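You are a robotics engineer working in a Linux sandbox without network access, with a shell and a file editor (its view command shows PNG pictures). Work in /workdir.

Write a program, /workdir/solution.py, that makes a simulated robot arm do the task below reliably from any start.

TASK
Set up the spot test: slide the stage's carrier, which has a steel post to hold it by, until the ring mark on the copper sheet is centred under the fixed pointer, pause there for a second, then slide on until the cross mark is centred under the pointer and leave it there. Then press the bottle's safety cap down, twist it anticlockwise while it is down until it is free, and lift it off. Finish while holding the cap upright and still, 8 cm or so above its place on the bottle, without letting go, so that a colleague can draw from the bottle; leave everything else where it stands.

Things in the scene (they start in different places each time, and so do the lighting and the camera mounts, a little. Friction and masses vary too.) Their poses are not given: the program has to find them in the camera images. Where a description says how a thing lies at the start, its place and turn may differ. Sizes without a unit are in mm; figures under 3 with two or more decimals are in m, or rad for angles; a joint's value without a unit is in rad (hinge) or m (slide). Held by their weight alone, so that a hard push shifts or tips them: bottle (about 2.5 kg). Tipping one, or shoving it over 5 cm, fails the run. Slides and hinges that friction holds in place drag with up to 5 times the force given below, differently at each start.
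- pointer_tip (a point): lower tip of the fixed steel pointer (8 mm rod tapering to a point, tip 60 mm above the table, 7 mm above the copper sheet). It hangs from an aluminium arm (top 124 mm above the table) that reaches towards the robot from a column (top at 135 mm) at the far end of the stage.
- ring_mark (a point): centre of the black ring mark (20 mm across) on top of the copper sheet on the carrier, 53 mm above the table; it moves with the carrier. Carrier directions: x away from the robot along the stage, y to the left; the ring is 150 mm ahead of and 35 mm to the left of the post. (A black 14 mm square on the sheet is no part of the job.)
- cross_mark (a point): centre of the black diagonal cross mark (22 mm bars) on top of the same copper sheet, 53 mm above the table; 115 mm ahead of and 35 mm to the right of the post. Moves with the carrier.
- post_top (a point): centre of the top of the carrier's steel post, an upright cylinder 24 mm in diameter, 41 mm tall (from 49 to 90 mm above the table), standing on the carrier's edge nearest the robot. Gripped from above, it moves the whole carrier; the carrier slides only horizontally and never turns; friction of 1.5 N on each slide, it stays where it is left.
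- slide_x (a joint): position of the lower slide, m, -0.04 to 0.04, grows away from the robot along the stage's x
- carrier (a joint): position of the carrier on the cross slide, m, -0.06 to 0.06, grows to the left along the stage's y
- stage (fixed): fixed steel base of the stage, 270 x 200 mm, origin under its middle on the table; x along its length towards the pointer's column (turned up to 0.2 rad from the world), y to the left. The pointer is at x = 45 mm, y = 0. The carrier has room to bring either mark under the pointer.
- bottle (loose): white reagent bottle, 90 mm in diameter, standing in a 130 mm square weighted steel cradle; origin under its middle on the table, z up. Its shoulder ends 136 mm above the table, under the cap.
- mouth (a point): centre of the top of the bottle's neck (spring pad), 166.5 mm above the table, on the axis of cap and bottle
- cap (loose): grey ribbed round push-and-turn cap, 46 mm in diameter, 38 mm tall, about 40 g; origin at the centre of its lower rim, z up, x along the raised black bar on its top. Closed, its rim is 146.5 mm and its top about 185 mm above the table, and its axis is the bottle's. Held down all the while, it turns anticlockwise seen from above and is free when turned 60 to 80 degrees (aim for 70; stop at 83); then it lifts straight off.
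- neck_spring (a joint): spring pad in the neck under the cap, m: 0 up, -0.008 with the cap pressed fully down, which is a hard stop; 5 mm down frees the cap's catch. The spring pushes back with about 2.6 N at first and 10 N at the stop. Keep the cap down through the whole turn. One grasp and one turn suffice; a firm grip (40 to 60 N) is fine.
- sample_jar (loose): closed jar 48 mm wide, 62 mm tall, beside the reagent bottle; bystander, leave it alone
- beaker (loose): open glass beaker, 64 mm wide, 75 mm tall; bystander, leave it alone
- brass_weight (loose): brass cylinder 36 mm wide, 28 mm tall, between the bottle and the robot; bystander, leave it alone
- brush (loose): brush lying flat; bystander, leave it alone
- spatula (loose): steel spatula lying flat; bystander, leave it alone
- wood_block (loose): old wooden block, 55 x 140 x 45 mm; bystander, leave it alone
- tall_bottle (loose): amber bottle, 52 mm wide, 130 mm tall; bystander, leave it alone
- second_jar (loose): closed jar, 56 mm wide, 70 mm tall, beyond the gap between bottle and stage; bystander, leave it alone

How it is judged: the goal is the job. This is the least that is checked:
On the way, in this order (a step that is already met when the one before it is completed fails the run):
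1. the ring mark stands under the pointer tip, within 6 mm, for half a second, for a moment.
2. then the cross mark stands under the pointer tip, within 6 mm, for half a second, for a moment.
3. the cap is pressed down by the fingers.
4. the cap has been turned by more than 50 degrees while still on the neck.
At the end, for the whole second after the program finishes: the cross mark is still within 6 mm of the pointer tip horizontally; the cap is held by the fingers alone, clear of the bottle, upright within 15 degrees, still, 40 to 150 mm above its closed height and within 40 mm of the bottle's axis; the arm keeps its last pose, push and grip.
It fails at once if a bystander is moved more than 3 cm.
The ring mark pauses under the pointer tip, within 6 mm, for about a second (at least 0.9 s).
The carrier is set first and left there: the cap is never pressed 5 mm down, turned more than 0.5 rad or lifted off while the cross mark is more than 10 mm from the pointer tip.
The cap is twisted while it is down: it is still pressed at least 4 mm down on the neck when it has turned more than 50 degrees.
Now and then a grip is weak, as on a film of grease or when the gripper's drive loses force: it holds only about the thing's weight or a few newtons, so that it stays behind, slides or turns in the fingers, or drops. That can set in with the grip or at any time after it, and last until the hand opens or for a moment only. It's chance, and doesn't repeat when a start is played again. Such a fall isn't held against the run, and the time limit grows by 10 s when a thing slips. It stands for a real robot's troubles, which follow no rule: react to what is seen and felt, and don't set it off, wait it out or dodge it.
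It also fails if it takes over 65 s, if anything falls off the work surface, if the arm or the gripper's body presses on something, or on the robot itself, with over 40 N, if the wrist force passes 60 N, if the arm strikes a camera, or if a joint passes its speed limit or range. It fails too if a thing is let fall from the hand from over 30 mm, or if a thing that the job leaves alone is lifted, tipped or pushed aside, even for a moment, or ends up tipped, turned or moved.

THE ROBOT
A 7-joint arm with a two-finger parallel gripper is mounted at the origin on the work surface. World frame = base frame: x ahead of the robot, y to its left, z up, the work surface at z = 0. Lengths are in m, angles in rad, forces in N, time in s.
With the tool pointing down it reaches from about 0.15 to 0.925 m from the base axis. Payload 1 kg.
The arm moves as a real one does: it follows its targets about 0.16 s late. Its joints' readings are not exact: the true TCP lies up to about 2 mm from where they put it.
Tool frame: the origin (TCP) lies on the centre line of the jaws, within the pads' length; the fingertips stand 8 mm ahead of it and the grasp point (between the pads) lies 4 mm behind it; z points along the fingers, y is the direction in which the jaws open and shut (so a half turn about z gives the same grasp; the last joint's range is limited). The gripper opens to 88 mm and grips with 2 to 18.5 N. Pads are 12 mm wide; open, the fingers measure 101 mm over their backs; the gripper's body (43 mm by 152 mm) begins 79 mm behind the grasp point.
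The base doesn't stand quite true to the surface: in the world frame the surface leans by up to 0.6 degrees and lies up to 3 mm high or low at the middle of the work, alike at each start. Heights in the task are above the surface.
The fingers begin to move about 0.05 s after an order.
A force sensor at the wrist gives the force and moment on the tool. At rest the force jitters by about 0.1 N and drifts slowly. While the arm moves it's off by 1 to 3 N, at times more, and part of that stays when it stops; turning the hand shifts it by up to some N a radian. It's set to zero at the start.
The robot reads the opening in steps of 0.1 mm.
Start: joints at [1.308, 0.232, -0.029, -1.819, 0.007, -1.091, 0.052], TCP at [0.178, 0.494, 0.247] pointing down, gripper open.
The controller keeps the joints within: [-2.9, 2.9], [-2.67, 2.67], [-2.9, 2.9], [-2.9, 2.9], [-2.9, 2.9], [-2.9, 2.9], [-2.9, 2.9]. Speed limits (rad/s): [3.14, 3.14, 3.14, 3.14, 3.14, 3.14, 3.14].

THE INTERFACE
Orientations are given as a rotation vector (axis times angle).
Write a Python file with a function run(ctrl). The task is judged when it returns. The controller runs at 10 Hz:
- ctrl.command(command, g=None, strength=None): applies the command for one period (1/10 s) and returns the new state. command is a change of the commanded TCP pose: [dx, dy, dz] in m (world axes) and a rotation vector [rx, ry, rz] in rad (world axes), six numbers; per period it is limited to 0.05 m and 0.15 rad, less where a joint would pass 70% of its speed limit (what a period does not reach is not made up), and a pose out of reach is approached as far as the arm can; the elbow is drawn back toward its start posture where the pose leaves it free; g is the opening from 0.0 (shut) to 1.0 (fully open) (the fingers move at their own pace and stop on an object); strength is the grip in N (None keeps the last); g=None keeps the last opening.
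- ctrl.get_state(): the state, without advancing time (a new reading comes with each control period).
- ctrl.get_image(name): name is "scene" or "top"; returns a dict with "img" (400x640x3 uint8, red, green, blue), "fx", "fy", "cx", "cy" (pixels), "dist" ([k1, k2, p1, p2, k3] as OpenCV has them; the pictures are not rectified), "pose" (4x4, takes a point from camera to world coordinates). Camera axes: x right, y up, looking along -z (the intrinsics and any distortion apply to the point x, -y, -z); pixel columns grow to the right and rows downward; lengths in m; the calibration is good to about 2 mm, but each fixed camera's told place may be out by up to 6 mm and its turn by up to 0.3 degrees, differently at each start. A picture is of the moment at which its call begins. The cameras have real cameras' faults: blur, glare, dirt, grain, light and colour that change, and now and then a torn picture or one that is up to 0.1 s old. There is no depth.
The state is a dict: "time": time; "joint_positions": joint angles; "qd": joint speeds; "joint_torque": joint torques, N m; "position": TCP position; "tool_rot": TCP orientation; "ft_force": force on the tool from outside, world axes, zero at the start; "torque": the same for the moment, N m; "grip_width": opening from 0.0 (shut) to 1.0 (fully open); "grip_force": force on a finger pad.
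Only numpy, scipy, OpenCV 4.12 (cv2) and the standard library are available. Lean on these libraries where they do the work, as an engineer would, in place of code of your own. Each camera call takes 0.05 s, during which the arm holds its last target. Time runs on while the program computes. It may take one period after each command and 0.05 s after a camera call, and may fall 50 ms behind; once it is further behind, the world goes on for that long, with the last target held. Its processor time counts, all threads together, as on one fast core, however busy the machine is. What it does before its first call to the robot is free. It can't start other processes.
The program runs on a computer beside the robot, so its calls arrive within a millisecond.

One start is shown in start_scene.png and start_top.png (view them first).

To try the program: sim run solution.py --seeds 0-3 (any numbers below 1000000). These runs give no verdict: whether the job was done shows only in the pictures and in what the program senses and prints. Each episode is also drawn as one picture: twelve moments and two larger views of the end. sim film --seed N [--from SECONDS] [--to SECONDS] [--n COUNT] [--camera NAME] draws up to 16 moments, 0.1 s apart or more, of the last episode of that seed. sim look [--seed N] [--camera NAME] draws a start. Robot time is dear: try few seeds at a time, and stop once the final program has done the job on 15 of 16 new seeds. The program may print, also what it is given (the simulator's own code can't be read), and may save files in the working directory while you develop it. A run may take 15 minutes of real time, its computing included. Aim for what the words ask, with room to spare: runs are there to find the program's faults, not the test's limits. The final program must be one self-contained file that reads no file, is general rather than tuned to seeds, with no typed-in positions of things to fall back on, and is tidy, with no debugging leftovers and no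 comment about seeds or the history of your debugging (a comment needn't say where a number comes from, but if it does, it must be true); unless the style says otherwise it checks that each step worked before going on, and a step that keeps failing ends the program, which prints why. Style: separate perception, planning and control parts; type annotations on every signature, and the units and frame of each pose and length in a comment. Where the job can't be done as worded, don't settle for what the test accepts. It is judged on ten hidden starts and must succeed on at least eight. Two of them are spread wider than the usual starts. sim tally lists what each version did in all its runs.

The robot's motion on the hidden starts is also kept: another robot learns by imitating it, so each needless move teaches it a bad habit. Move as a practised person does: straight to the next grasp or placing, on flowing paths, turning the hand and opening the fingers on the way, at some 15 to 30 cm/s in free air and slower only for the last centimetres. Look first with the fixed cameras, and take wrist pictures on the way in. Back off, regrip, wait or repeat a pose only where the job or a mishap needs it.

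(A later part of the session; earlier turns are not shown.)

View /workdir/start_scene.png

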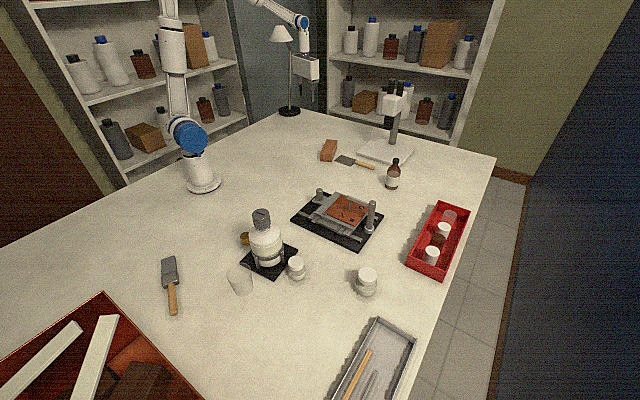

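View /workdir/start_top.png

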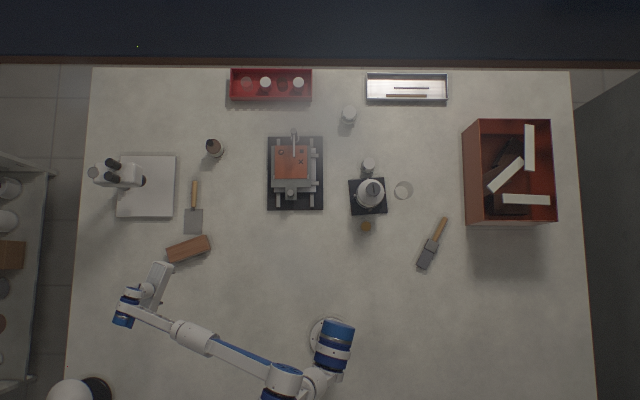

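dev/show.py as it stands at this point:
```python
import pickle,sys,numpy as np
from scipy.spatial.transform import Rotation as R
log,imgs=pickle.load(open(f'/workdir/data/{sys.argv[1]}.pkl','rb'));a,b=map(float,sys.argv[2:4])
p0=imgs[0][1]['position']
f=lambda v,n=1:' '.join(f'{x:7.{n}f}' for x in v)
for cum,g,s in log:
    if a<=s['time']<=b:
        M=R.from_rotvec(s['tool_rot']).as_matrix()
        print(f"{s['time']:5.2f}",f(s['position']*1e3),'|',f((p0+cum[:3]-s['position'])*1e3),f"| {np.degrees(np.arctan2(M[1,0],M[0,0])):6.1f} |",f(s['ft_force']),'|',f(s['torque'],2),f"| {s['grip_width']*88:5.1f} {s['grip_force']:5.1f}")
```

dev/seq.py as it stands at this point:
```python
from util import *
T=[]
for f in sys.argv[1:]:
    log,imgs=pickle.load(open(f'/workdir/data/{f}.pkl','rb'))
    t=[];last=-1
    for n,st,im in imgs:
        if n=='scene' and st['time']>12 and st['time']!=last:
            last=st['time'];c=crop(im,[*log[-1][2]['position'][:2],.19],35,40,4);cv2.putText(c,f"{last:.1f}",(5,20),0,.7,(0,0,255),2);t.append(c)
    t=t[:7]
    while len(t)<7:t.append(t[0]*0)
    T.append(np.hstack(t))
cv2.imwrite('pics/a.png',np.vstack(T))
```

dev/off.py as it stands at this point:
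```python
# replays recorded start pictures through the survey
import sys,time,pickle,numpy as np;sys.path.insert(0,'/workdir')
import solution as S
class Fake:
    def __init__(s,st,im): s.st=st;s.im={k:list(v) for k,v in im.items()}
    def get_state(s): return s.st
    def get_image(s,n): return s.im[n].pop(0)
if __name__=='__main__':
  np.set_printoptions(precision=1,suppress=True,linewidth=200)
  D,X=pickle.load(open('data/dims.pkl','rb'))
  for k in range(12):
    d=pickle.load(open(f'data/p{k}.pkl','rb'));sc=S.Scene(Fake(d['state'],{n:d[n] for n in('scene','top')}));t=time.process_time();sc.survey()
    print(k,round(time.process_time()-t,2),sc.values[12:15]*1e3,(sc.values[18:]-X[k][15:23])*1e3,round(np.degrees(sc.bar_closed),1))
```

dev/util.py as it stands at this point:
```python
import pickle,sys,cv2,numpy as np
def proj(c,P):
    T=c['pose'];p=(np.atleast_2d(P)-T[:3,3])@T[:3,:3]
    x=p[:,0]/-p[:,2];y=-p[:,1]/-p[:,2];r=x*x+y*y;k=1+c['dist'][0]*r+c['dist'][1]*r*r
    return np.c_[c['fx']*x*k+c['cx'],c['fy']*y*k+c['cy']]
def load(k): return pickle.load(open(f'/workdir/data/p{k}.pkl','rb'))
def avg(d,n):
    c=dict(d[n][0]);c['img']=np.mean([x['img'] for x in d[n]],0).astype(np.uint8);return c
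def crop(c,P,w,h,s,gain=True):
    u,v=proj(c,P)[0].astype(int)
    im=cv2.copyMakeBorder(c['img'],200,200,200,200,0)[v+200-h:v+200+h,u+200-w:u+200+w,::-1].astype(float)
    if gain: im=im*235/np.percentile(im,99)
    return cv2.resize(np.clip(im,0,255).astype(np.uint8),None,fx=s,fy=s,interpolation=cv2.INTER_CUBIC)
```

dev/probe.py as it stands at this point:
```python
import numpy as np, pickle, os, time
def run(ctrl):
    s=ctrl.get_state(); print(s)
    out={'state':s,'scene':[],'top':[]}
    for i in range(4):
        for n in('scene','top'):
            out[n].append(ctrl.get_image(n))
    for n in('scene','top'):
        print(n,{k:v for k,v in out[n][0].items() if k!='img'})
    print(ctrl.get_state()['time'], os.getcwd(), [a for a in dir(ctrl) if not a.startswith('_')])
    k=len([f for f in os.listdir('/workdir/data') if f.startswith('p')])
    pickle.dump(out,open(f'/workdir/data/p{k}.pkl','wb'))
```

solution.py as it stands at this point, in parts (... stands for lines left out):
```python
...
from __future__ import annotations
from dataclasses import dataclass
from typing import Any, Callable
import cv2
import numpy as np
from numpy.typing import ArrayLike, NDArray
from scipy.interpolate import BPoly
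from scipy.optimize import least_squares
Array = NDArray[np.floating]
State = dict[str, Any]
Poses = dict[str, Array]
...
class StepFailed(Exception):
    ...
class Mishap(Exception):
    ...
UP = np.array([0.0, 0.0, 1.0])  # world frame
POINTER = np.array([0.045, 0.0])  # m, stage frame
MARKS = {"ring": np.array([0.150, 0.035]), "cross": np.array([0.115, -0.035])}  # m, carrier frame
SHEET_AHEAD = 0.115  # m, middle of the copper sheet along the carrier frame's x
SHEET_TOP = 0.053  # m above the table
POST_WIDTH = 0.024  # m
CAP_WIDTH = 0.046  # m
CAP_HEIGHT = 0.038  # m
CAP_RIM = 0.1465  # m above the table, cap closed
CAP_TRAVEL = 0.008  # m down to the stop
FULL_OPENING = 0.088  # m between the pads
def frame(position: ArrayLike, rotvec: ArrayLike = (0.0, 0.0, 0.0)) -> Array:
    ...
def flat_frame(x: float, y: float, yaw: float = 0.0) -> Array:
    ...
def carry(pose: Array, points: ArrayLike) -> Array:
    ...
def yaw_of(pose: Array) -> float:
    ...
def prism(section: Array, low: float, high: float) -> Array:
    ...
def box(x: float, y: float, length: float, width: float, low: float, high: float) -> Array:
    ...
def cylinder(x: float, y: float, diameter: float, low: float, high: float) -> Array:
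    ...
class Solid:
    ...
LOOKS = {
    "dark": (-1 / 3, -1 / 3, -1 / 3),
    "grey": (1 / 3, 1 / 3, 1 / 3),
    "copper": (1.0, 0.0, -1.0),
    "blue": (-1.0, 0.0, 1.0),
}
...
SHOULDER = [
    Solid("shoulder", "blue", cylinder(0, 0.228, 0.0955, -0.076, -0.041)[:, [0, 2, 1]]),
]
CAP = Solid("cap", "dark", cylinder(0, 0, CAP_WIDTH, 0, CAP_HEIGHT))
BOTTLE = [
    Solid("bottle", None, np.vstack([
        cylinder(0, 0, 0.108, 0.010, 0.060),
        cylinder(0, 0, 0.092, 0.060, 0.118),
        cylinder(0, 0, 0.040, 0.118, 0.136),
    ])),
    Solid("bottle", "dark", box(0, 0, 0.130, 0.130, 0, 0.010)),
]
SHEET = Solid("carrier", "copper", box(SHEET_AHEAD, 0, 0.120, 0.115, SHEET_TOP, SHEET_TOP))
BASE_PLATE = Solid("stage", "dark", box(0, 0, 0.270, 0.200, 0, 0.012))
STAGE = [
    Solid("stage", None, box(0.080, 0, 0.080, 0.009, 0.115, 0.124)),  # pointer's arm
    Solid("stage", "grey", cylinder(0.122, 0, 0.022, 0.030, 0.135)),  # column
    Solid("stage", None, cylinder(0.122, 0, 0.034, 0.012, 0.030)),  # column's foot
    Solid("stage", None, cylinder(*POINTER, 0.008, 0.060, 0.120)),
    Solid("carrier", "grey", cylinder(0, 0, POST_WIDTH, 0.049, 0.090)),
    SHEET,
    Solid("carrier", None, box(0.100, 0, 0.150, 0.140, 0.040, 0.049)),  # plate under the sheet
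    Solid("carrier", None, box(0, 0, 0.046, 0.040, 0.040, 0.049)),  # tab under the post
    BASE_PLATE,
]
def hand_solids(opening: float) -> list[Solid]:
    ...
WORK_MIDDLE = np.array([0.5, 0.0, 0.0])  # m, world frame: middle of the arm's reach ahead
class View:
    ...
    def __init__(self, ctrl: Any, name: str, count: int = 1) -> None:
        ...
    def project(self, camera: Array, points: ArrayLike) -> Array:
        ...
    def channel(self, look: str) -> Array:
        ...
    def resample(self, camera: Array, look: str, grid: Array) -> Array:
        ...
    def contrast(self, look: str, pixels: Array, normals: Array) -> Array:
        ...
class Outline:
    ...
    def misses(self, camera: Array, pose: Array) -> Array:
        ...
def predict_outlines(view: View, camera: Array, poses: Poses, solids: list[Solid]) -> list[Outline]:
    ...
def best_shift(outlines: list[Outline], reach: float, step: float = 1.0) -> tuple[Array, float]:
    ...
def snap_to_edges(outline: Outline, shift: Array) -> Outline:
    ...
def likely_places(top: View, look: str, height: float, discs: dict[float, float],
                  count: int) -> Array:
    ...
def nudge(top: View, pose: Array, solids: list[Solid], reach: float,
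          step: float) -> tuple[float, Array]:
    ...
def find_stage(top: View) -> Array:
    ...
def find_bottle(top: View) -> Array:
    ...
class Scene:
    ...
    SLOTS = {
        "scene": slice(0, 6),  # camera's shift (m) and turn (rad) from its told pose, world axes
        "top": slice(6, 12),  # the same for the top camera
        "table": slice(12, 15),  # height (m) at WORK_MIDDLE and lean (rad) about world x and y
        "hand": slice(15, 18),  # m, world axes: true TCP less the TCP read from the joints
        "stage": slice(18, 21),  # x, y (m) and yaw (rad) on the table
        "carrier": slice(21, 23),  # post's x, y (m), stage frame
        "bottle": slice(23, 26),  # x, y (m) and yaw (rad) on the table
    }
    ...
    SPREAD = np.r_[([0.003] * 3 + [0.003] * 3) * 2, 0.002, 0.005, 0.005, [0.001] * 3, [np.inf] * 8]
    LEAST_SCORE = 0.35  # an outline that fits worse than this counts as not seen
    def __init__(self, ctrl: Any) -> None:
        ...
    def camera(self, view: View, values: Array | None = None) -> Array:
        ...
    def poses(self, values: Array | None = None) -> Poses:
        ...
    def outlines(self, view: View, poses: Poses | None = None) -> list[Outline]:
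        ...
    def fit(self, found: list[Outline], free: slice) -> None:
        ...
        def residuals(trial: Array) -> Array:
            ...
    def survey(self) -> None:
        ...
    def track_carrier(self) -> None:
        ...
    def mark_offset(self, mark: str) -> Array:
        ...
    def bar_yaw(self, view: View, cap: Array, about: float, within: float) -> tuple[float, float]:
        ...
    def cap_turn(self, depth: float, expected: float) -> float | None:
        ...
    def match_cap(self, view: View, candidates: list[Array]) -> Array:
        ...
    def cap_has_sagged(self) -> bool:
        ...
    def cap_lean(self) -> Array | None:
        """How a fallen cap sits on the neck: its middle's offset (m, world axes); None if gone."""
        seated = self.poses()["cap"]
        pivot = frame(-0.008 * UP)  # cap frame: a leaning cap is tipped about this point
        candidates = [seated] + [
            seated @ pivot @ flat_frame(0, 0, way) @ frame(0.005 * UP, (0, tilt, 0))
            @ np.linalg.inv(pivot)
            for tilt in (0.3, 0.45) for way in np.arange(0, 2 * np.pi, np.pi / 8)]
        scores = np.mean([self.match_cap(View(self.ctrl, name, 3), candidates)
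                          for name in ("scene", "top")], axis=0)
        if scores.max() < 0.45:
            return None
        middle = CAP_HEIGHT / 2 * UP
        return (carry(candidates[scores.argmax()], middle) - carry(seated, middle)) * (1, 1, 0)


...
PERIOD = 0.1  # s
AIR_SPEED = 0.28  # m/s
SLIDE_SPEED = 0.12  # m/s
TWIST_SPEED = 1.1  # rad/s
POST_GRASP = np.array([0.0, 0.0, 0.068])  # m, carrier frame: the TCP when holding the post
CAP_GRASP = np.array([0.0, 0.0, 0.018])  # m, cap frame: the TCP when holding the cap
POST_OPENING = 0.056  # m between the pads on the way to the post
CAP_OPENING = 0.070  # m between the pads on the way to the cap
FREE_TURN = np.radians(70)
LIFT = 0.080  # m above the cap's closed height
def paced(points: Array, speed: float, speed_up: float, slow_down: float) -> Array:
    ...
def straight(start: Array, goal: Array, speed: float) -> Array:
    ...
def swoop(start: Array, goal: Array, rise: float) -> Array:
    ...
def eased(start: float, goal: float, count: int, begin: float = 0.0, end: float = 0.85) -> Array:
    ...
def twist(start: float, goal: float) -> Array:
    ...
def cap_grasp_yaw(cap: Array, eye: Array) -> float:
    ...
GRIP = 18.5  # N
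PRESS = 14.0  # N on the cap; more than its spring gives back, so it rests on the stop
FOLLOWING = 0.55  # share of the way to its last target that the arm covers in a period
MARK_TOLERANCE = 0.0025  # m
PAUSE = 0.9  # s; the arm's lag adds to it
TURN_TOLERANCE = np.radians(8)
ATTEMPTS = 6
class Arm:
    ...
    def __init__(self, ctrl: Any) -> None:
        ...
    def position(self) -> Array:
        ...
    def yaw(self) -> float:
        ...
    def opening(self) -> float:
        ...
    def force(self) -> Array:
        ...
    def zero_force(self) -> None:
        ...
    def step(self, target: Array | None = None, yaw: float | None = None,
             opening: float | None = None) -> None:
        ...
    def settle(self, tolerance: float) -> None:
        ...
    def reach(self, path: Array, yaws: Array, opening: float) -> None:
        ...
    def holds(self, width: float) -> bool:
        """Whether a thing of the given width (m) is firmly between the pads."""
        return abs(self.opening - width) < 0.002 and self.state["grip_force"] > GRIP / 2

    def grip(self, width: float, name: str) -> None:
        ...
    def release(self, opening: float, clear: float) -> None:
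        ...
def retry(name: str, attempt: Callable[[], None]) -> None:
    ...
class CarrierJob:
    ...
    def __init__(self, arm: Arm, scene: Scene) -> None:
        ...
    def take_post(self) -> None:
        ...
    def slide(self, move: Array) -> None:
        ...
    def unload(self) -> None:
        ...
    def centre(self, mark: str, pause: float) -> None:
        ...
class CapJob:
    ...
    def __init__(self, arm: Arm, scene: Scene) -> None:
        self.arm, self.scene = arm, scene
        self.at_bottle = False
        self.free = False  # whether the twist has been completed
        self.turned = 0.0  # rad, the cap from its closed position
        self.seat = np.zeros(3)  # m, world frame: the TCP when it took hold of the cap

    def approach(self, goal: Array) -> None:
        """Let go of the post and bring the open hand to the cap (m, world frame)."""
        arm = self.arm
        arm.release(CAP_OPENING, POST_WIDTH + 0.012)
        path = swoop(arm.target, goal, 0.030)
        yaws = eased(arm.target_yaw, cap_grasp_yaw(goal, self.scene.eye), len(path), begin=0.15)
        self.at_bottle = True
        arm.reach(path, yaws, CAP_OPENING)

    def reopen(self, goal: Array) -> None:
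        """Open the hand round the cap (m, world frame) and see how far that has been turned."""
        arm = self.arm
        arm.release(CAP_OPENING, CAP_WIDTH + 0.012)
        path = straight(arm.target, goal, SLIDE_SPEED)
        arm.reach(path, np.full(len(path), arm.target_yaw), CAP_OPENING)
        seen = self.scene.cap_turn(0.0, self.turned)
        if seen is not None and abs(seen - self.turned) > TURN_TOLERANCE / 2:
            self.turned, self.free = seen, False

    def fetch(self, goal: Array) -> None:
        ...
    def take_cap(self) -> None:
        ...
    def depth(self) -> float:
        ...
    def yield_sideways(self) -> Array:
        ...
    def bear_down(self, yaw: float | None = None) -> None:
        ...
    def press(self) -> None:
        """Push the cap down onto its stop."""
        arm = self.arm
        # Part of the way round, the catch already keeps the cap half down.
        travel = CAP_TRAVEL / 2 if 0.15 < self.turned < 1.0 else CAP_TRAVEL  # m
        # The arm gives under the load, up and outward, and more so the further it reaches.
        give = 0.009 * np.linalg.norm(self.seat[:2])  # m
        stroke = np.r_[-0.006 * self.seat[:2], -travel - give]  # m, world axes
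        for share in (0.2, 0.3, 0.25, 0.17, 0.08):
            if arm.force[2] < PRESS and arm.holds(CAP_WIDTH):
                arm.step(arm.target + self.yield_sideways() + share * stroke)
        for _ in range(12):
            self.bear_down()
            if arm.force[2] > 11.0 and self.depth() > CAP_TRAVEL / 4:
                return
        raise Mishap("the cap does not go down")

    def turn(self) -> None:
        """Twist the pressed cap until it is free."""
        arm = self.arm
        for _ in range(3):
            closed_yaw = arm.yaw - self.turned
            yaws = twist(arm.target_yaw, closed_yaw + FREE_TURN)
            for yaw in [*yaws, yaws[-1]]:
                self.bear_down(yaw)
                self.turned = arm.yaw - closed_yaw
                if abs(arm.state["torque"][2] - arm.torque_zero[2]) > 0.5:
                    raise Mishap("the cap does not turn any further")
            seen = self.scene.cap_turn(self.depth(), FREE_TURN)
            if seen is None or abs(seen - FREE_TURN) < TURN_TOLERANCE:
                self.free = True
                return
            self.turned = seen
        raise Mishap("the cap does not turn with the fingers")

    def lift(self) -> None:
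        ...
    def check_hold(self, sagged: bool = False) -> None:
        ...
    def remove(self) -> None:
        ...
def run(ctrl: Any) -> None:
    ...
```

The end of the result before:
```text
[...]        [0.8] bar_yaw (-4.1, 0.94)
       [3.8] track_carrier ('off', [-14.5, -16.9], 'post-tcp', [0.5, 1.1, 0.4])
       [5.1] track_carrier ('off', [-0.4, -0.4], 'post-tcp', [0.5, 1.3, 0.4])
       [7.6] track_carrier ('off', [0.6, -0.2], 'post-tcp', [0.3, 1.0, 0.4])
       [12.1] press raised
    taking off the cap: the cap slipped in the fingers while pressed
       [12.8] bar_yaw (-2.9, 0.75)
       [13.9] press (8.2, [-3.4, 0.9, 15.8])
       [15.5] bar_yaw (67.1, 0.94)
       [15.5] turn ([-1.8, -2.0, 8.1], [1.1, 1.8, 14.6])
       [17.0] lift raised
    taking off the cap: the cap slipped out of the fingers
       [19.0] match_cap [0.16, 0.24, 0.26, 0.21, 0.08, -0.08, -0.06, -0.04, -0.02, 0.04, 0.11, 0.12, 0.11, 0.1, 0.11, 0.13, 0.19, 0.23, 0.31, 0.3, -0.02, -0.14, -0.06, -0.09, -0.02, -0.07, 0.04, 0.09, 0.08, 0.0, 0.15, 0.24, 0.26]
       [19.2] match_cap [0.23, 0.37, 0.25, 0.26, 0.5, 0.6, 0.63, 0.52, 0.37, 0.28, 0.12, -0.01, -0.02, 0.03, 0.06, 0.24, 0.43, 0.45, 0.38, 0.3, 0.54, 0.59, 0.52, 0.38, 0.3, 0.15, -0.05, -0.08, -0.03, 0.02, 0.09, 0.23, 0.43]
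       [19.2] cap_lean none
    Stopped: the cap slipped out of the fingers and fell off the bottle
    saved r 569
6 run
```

```bash
cd /workdir; python3 dev/show.py r807 14.1 15; echo; python3 dev/show.py r569 11.3 12.2; echo;  python3 dev/show.py r307 18 21; python3 dev/seq.py r307 r569 r925
```

View /workdir/pics/a.png

```text
14.13   579.7  -213.4   160.9 |    -0.2    -0.5    -0.2 |  -35.9 |    -0.3    -0.2    -0.1 |    0.01   -0.01   -0.00 |  70.0   0.0
14.23   579.7  -213.4   161.0 |    -0.2    -0.5    -0.3 |  -35.9 |     0.2     0.1    -0.2 |    0.01   -0.00   -0.00 |  65.9   0.0
14.33   579.7  -213.5   161.0 |    -0.2    -0.5    -0.4 |  -35.9 |     0.3    -0.2    -0.1 |   -0.06    0.04    0.00 |  49.8   0.5
14.43   578.7  -214.9   161.2 |     0.8     0.9    -0.5 |  -35.9 |    -0.9    -1.5     0.3 |   -0.25    0.14    0.01 |  45.6  18.5
14.53   578.8  -214.9   161.1 |     0.1     1.1    -2.4 |  -35.9 |    -2.0    -1.6     0.8 |   -0.29    0.36    0.02 |  45.6  18.5
14.63   579.2  -215.1   160.9 |    -1.6     1.6    -5.0 |  -36.0 |    -2.1    -2.3     0.8 |   -0.34    0.33   -0.00 |  45.7   9.4
14.73   579.0  -215.0   159.5 |    -2.5     1.5    -6.0 |  -35.9 |    -1.6    -2.1     0.3 |   -0.42    0.24    0.01 |  45.7   9.1
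14.83   577.8  -214.2   156.8 |    -1.5     0.5    -4.7 |  -35.9 |    -1.3    -2.2     1.0 |   -0.39    0.22   -0.03 |  45.7   9.1
14.93   577.4  -212.6   154.6 |     0.4    -1.5     2.2 |  -35.9 |    -0.1     0.6    -0.3 |    0.05   -0.01   -0.01 |  49.7   0.0

11.38   466.0  -282.7   162.0 |    -0.1    -0.5     0.4 |  -63.7 |     0.8    -2.3     0.7 |   -0.04    0.02    0.04 |  49.8   0.0
11.48   465.1  -283.2   162.3 |     0.7    -0.0     0.1 |  -63.8 |     0.0    -2.0     0.0 |   -0.09    0.20    0.04 |  45.5  18.5
11.58   465.1  -283.2   162.2 |     0.1     0.3    -2.4 |  -63.8 |    -0.8    -1.8     2.1 |   -0.05    0.33    0.04 |  45.5  18.5
11.68   465.2  -283.4   161.2 |    -0.9     1.1    -5.3 |  -63.8 |    -0.7    -2.3     2.0 |   -0.14    0.31    0.03 |  45.5  18.5
11.78   465.0  -283.1   158.9 |    -1.5     1.2    -6.2 |  -63.8 |    -0.3    -1.9     2.2 |   -0.22    0.21    0.03 |  45.5  18.5
11.88   464.6  -282.3   156.2 |    -1.5     0.6    -5.7 |  -63.7 |     0.4    -2.0     2.2 |   -0.20    0.15    0.04 |  45.4  18.5
11.98   464.1  -281.5   153.3 |    -1.3    -0.0    -3.9 |  -63.7 |     0.3    -2.2     2.0 |   -0.16    0.10    0.03 |  45.4  18.5
12.08   463.8  -280.9   151.2 |    -1.0    -0.6    -3.0 |  -63.7 |     0.4    -1.9     2.5 |   -0.11    0.08    0.03 |  45.3  18.5
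12.18   463.5  -280.2   149.6 |     0.3    -0.7     1.6 |  -63.7 |     0.8    -1.7    -0.6 |    0.00   -0.01    0.05 |  49.3   0.0

18.06   569.7   -84.2   235.5 |    -0.2   -22.3   -16.2 |  -20.7 |    -0.4    -0.0     1.5 |    0.01    0.00   -0.01 |  88.0   0.0
18.16   571.0   -99.5   225.3 |    -1.3   -13.1   -20.6 |  -21.5 |    -0.4    -1.4    -0.7 |   -0.00   -0.01   -0.02 |  88.0   0.0
18.26   570.6  -108.3   211.6 |    -0.9    -5.1   -20.3 |  -22.2 |     0.1    -1.8    -1.3 |    0.00    0.00   -0.01 |  88.0   0.0
18.36   570.1  -111.6   197.8 |    -0.4    -1.9   -17.5 |  -22.6 |     0.5    -1.0     0.3 |    0.02   -0.01   -0.01 |  88.0   0.0
18.46   570.0  -112.2   186.0 |    -0.3    -1.3   -14.2 |  -22.9 |     0.2    -0.9    -0.0 |    0.02   -0.01   -0.02 |  88.0   0.0
18.56   570.0  -112.2   176.6 |    -0.3    -1.2   -10.8 |  -23.1 |    -0.4    -0.6    -0.6 |    0.01   -0.00   -0.01 |  88.0   0.0
18.66   569.9  -112.4   169.6 |    -0.3    -1.1    -7.2 |  -23.1 |     0.3    -0.5     0.3 |    0.01    0.00   -0.04 |  88.0   0.0
18.76   569.9  -112.7   165.0 |    -0.2    -0.7    -4.2 |  -23.2 |     0.2    -0.7     0.3 |    0.02   -0.01   -0.02 |  88.0   0.0
18.86   569.9  -113.0   162.6 |    -0.2    -0.4    -1.8 |  -23.2 |    -0.1    -0.4     0.4 |    0.04    0.00   -0.01 |  88.0   0.0
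18.96   569.8  -113.4   161.8 |    -1.2    -2.4    -0.9 |  -23.3 |     0.0    -0.8     0.6 |    0.03   -0.02   -0.01 |  88.0   0.0
19.06   569.2  -114.9   161.4 |    -1.6    -3.5    -0.6 |  -23.3 |     0.3    -0.8     0.0 |    0.03   -0.00   -0.01 |  88.0   0.0
19.16   568.3  -116.9   160.9 |    -1.7    -3.9    -0.1 |  -23.2 |     0.1    -0.6     0.8 |    0.03   -0.00   -0.03 |  88.0   0.0
19.26   567.3  -118.9   160.5 |    -0.7    -1.8     0.3 |  -23.2 |    -0.0    -0.7    -0.1 |    0.02   -0.02   -0.00 |  88.0   0.0
19.36   566.8  -120.0   160.3 |    -0.3    -0.8     0.6 |  -23.2 |    -0.2    -0.2     0.2 |    0.01   -0.01   -0.02 |  88.0   0.0
19.46   566.7  -120.3   160.5 |    -0.2    -0.4     0.3 |  -23.2 |     0.1    -0.2     0.3 |    0.01   -0.01   -0.00 |  88.0   0.0
19.56   566.7  -120.5   160.9 |    -0.1    -0.3    -0.0 |  -23.3 |     0.1    -0.4     0.4 |    0.01   -0.01   -0.02 |  83.9   0.0
19.66   566.6  -120.6   161.1 |    -0.1    -0.1    -0.2 |  -23.3 |    -0.3    -0.4     0.1 |    0.01   -0.01   -0.01 |  67.8   0.0
19.76   568.1  -118.3   162.0 |    -1.6    -2.5    -1.2 |  -23.1 |     1.0     3.3     4.8 |    0.69   -0.21   -0.00 |  50.5  17.7
19.86   568.2  -118.3   162.2 |    -1.7    -2.5    -1.4 |  -23.1 |     2.1     3.5     3.6 |    0.83   -0.34   -0.02 |  50.4  17.4
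19.96   568.2  -118.3   162.2 |    -1.7    -2.4    -1.4 |  -23.1 |     1.8     4.3     3.7 |    0.96   -0.37   -0.03 |  50.3  17.4
20.06   568.2  -118.4   162.2 |    -1.7    -2.4    -1.4 |  -23.1 |     1.8     4.4     3.7 |    0.99   -0.39   -0.01 |  50.3  17.4
20.16   568.2  -118.4   162.2 |    -1.7    -2.4    -1.4 |  -23.1 |     2.2     4.6     3.5 |    1.02   -0.38   -0.02 |  50.3  17.4
20.26   568.2  -118.4   162.2 |    -1.7    -2.4    -1.4 |  -23.1 |     2.1     4.7     3.9 |    1.06   -0.39   -0.02 |  50.3  17.4
20.36   567.4  -119.8   162.1 |     0.8     1.5     0.2 |  -23.0 |    -0.2    -0.4    -0.4 |   -0.04    0.01   -0.02 |  54.4   0.0
20.46   566.4  -120.2   161.9 |     1.8     1.9     0.3 |  -23.2 |     0.2    -0.4    -0.2 |    0.01   -0.01   -0.03 |  67.2   0.0
20.56   566.2  -120.2   161.9 |     1.1     0.5    -0.5 |  -23.2 |     0.3    -0.6     0.4 |    0.02    0.00   -0.01 |  69.6   0.0
20.66   566.1  -120.4   161.9 |     0.4    -0.3    -1.1 |  -23.2 |     0.1    -0.9     0.6 |    0.04   -0.01   -0.02 |  69.9   0.0
20.76   566.4  -121.1   161.9 |     0.1     0.3    -1.1 |  -23.2 |     0.3    -0.9     0.3 |    0.02   -0.01   -0.01 |  69.9   0.0
```

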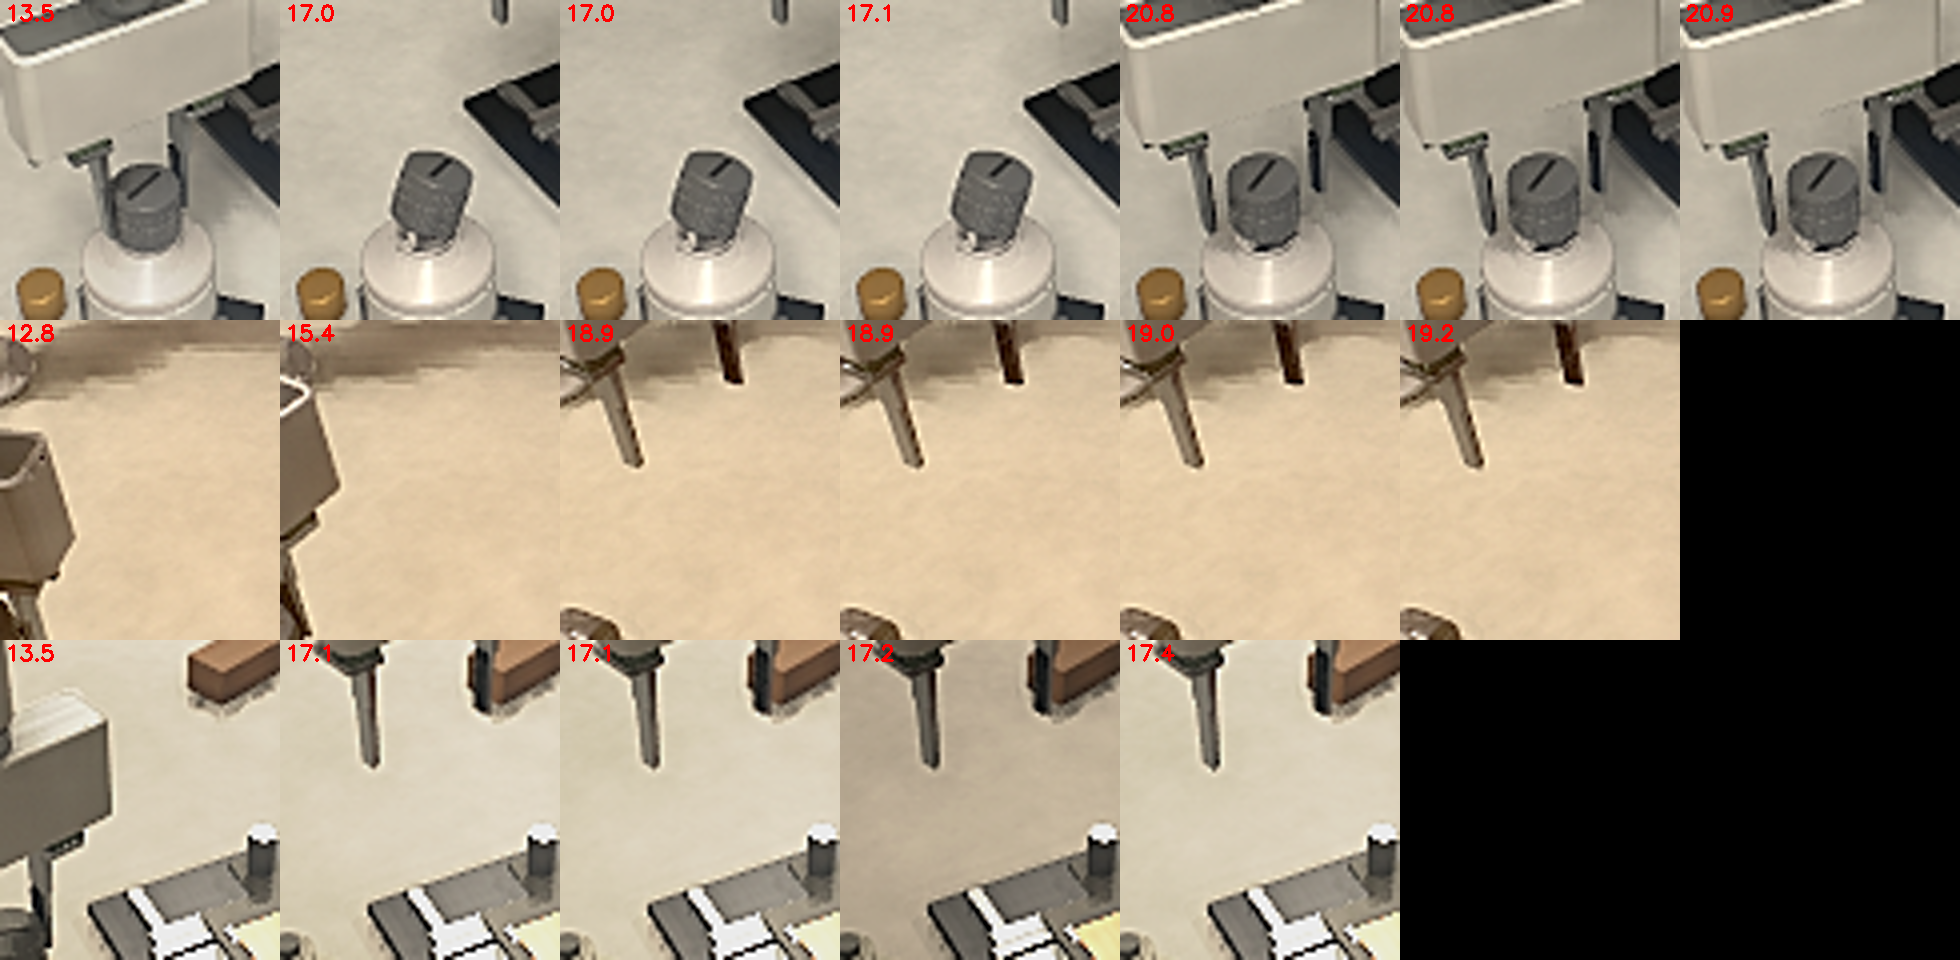

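```bash
cd /workdir; python3 - <<'E'
s=open('solution.py').read()
s=s.replace('''np.mean([self.match_cap(View(self.ctrl, name, 3), candidates)
                          for name''','''np.min([self.match_cap(View(self.ctrl, name, 3), candidates)
                         for name''')
s=s.replace('self.state["grip_force"] > GRIP / 2','self.state["grip_force"] > 0.8 * GRIP')
s=s.replace('''    def approach(self, goal''','''    def sunk(self) -> float:
        """How far (m) the catch keeps the cap down by itself, as it does part of the way round."""
        return CAP_TRAVEL / 2 if 0.15 < self.turned < 0.95 else 0.0

    def approach(self, goal''')
s=s.replace('''        path = straight(arm.target, goal, SLIDE_SPEED)
        arm.reach(path, np.full(len(path), arm.target_yaw), CAP_OPENING)
        seen = self.scene.cap_turn(0.0, self.turned)
''','''        path = straight(arm.target, goal - self.sunk() * UP, SLIDE_SPEED)
        arm.reach(path, np.full(len(path), arm.target_yaw), CAP_OPENING)
        seen = self.scene.cap_turn(self.sunk(), self.turned)
''')
s=s.replace('''        # Part of the way round, the catch already keeps the cap half down.
        travel = CAP_TRAVEL / 2 if 0.15 < self.turned < 1.0 else CAP_TRAVEL  # m
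''','').replace("-travel - give]","self.sunk() - CAP_TRAVEL - give]")
s=s.replace("self.scene.cap_turn(self.depth(), FREE_TURN)","self.scene.cap_turn(CAP_TRAVEL, FREE_TURN)")
open('solution.py','w').write(s)
s=open('dev/probe.py').read()
s=s[:s.index("    for n in('scene','top'):\n        print")].replace("; print(s)","").replace("range(4)","range(3)")+"""    pickle.dump(out,open('/workdir/data/q%d.pkl'%(int(out['top'][0]['pose'][0,3]*1e9)%100000),'wb'))
"""
open('dev/probe.py','w').write(s)
E
sim run dev/probe.py --seeds 500-523 | tail -1
cat > dev/t4.py <<'E'
from off import *
from solution import *
import glob
from util import crop
np.set_printoptions(precision=2,suppress=True,linewidth=220)
T=[]
for f in sorted(glob.glob('data/q*.pkl')):
    d=pickle.load(open(f,'rb'));mk=lambda:Fake(d['state'],{n:d[n] for n in('scene','top')})
    sc=Scene(mk());sc.survey();c=mk();V=[View(c,n,3) for n in('scene','top')]
    O=[sc.outlines(v) for v in V]
    s=[[best_shift([o for o in oo if o.solid.body==b],0)[1] for b in('stage','carrier','bottle','cap','shoulder','hand')] for oo in O]
    # coarse finders with the world turned about the stage, to reach yaws not sampled
    ok=[]
    for want in(-1.,-.78,.78,1.):
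        x,y,yaw=sc.values[18:21];M=flat_frame(x,y,want-yaw)@flat_frame(-x,-y);t=V[1];keep=t.told_pose;t.told_pose=M@keep
        g=find_stage(t);t.told_pose=keep;ok.append(int(abs(g[2]-want)<.08 and np.hypot(g[0]-x,g[1]-y)<.02))
    print(f[5:-4].ljust(7),np.round(sc.values[18:]*1e3).astype(int),'cam',np.abs(sc.values[:12]*1e3).max().round(1),np.array(s[0]),np.array(s[1][:5]),ok,round(np.degrees(sc.bar_closed)))
    v=V[0];u,w=v.project(v.told_pose,[(sc.poses()['stage'][:3,3]+sc.poses()['bottle'][:3,3])/2+(0,0,.06)])[0].astype(int)
    im=cv2.resize(np.clip(v.image[w-65:w+65,u-95:u+95,::-1]*190,0,255).astype(np.uint8),None,fx=2,fy=2,interpolation=2)
    for o in O[0]:
        for p in o.pixels: cv2.circle(im,tuple(((p-(u-95,w-65)+.5)*2).astype(int).tolist()),0,(0,255,0),-1)
    T.append(im)
while len(T)%5:T.append(T[0]*0)
cv2.imwrite('pics/a.png',np.vstack([np.hstack(T[i:i+5]) for i in range(0,len(T),5)]))
E
OMP_NUM_THREADS=1 python3 dev/t4.py
```

View /workdir/pics/a.png

```text
24 run
q14588  [ 563  272  486 -114   32  630 -220  -81] cam 3.5 [0.89 0.83 0.87 0.79 0.82 0.72] [0.86 0.99 0.97 0.59 0.86] [1, 1, 1, 1] 1
q17     [ 652   83 -430  -90  -15  689 -191  -60] cam 3.8 [0.95 0.98 0.94 0.97 0.96 0.9 ] [0.89 0.98 0.9  0.63 0.92] [1, 1, 1, 1] -2
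q18323  [ 553  209  313  -57   -8  484 -179  196] cam 3.0 [0.92 0.8  0.93 0.81 0.95 0.9 ] [0.97 0.92 0.93 0.74 0.88] [1, 1, 1, 1] -1
q24545  [ 548   80    9  -62   -9  544 -120   94] cam 3.7 [0.88 0.92 0.89 0.48 0.88 0.88] [0.98 0.96 0.98 0.38 0.8 ] [1, 1, 1, 1] -2
q25789  [ 612  114  270  -74   42  501 -188   91] cam 5.3 [0.91 0.96 0.96 0.93 0.94 0.82] [0.72 0.87 0.92 0.8  0.78] [1, 1, 1, 1] 1
q27445  [ 632  156  -96  -92   41  443 -233 -200] cam 3.5 [0.89 0.84 0.81 0.84 0.9  0.72] [0.92 0.98 0.95 0.83 0.86] [1, 1, 1, 1] -1
q33364  [ 513   85  123  -55   31  451 -293 -391] cam 4.5 [0.88 0.88 0.82 0.79 0.92 0.75] [0.96 0.97 0.95 0.5  0.9 ] [1, 1, 1, 1] -1
q37275  [ 536  216  355 -124  -12  544 -147 -234] cam 4.0 [0.96 0.9  0.72 0.77 0.9  0.9 ] [0.91 0.99 0.97 0.69 0.83] [1, 1, 1, 1] -1
q38137  [ 517  163  -62 -104   50  512 -209 -348] cam 4.9 [0.95 0.93 0.87 0.95 0.94 0.9 ] [0.92 0.95 0.88 0.67 0.85] [1, 1, 1, 1] 1
q39433  [ 472  328  343  -55   15  617 -174 -285] cam 2.7 [0.76 0.39 0.7  0.77 0.79 0.7 ] [0.93 0.97 0.89 0.64 0.89] [1, 1, 1, 1] 1
q49537  [ 581   73 -387  -84   22  544 -282  -36] cam 5.0 [0.9  0.92 0.83 0.78 0.84 0.82] [0.98 0.95 0.95 0.61 0.87] [1, 1, 1, 1] -1
q49595  [ 540  104 -517  -69   45  638 -298  113] cam 2.7 [0.85 0.74 0.85 0.66 0.88 0.75] [0.92 0.97 0.97 0.42 0.92] [1, 1, 1, 1] -1
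q61008  [ 577  227  440 -104   -1  684 -113  265] cam 2.8 [0.95 0.79 0.87 0.81 0.88 0.8 ] [0.94 0.96 0.88 0.57 0.86] [1, 1, 1, 1] -1
q62124  [ 516  176  491  -61   52  507 -269  307] cam 6.2 [0.84 0.9  0.8  0.65 0.85 0.85] [0.98 0.95 0.97 0.69 0.9 ] [1, 1, 1, 1] -1
q62644  [ 617  121  -79 -111   -1  536 -287   29] cam 2.5 [0.88 0.96 0.98 0.8  0.89 0.87] [0.97 0.97 0.96 0.57 0.83] [1, 1, 1, 1] 1
q62851  [ 605  185 -137 -102   19  560 -112 -340] cam 5.5 [0.96 0.88 0.86 0.99 0.96 0.87] [0.83 0.86 0.86 0.84 0.86] [1, 1, 1, 1] -1
q64576  [ 615  181 -389 -124  -20  496  -64  -55] cam 6.1 [0.95 0.95 0.86 0.78 0.95 0.83] [0.94 0.97 0.94 0.82 0.91] [1, 1, 1, 1] 1
q72757  [ 553  240  249  -77   -6  472 -134 -136] cam 3.9 [0.96 0.89 0.88 0.91 0.95 0.9 ] [0.95 0.95 0.89 0.73 0.77] [1, 1, 1, 1] 1
q76915  [ 593  280  706  -70   17  588 -237  142] cam 6.4 [0.96 0.87 0.86 0.78 0.9  0.8 ] [0.89 0.99 0.95 0.57 0.87] [1, 1, 1, 1] -1
q77336  [ 623  135 -392  -75    0  498 -113  256] cam 5.6 [0.95 0.93 0.89 0.85 0.96 0.73] [0.9  0.98 0.81 0.8  0.94] [1, 1, 1, 1] -2
q79115  [ 624  106 -103  -67   31  546 -223  244] cam 5.2 [0.89 0.89 0.97 0.72 0.84 0.86] [0.99 0.94 0.99 0.5  0.86] [1, 1, 1, 1] -1
q85530  [ 514  162 -428  -86   19  560 -218  -35] cam 3.2 [0.95 0.93 0.94 0.7  0.85 0.88] [0.96 0.97 0.96 0.37 0.82] [1, 1, 1, 1] -1
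q88887  [ 555  220  123  -64   53  613 -115  179] cam 4.4 [0.94 0.95 0.99 0.96 0.96 0.86] [0.95 0.95 0.91 0.69 0.89] [1, 1, 1, 1] 1
q91836  [ 501  182  -23  -72   -2  565 -302  295] cam 3.4 [0.94 0.88 0.94 0.94 0.92 0.79] [0.96 0.97 0.87 0.79 0.9 ] [1, 1, 1, 1] -2
```

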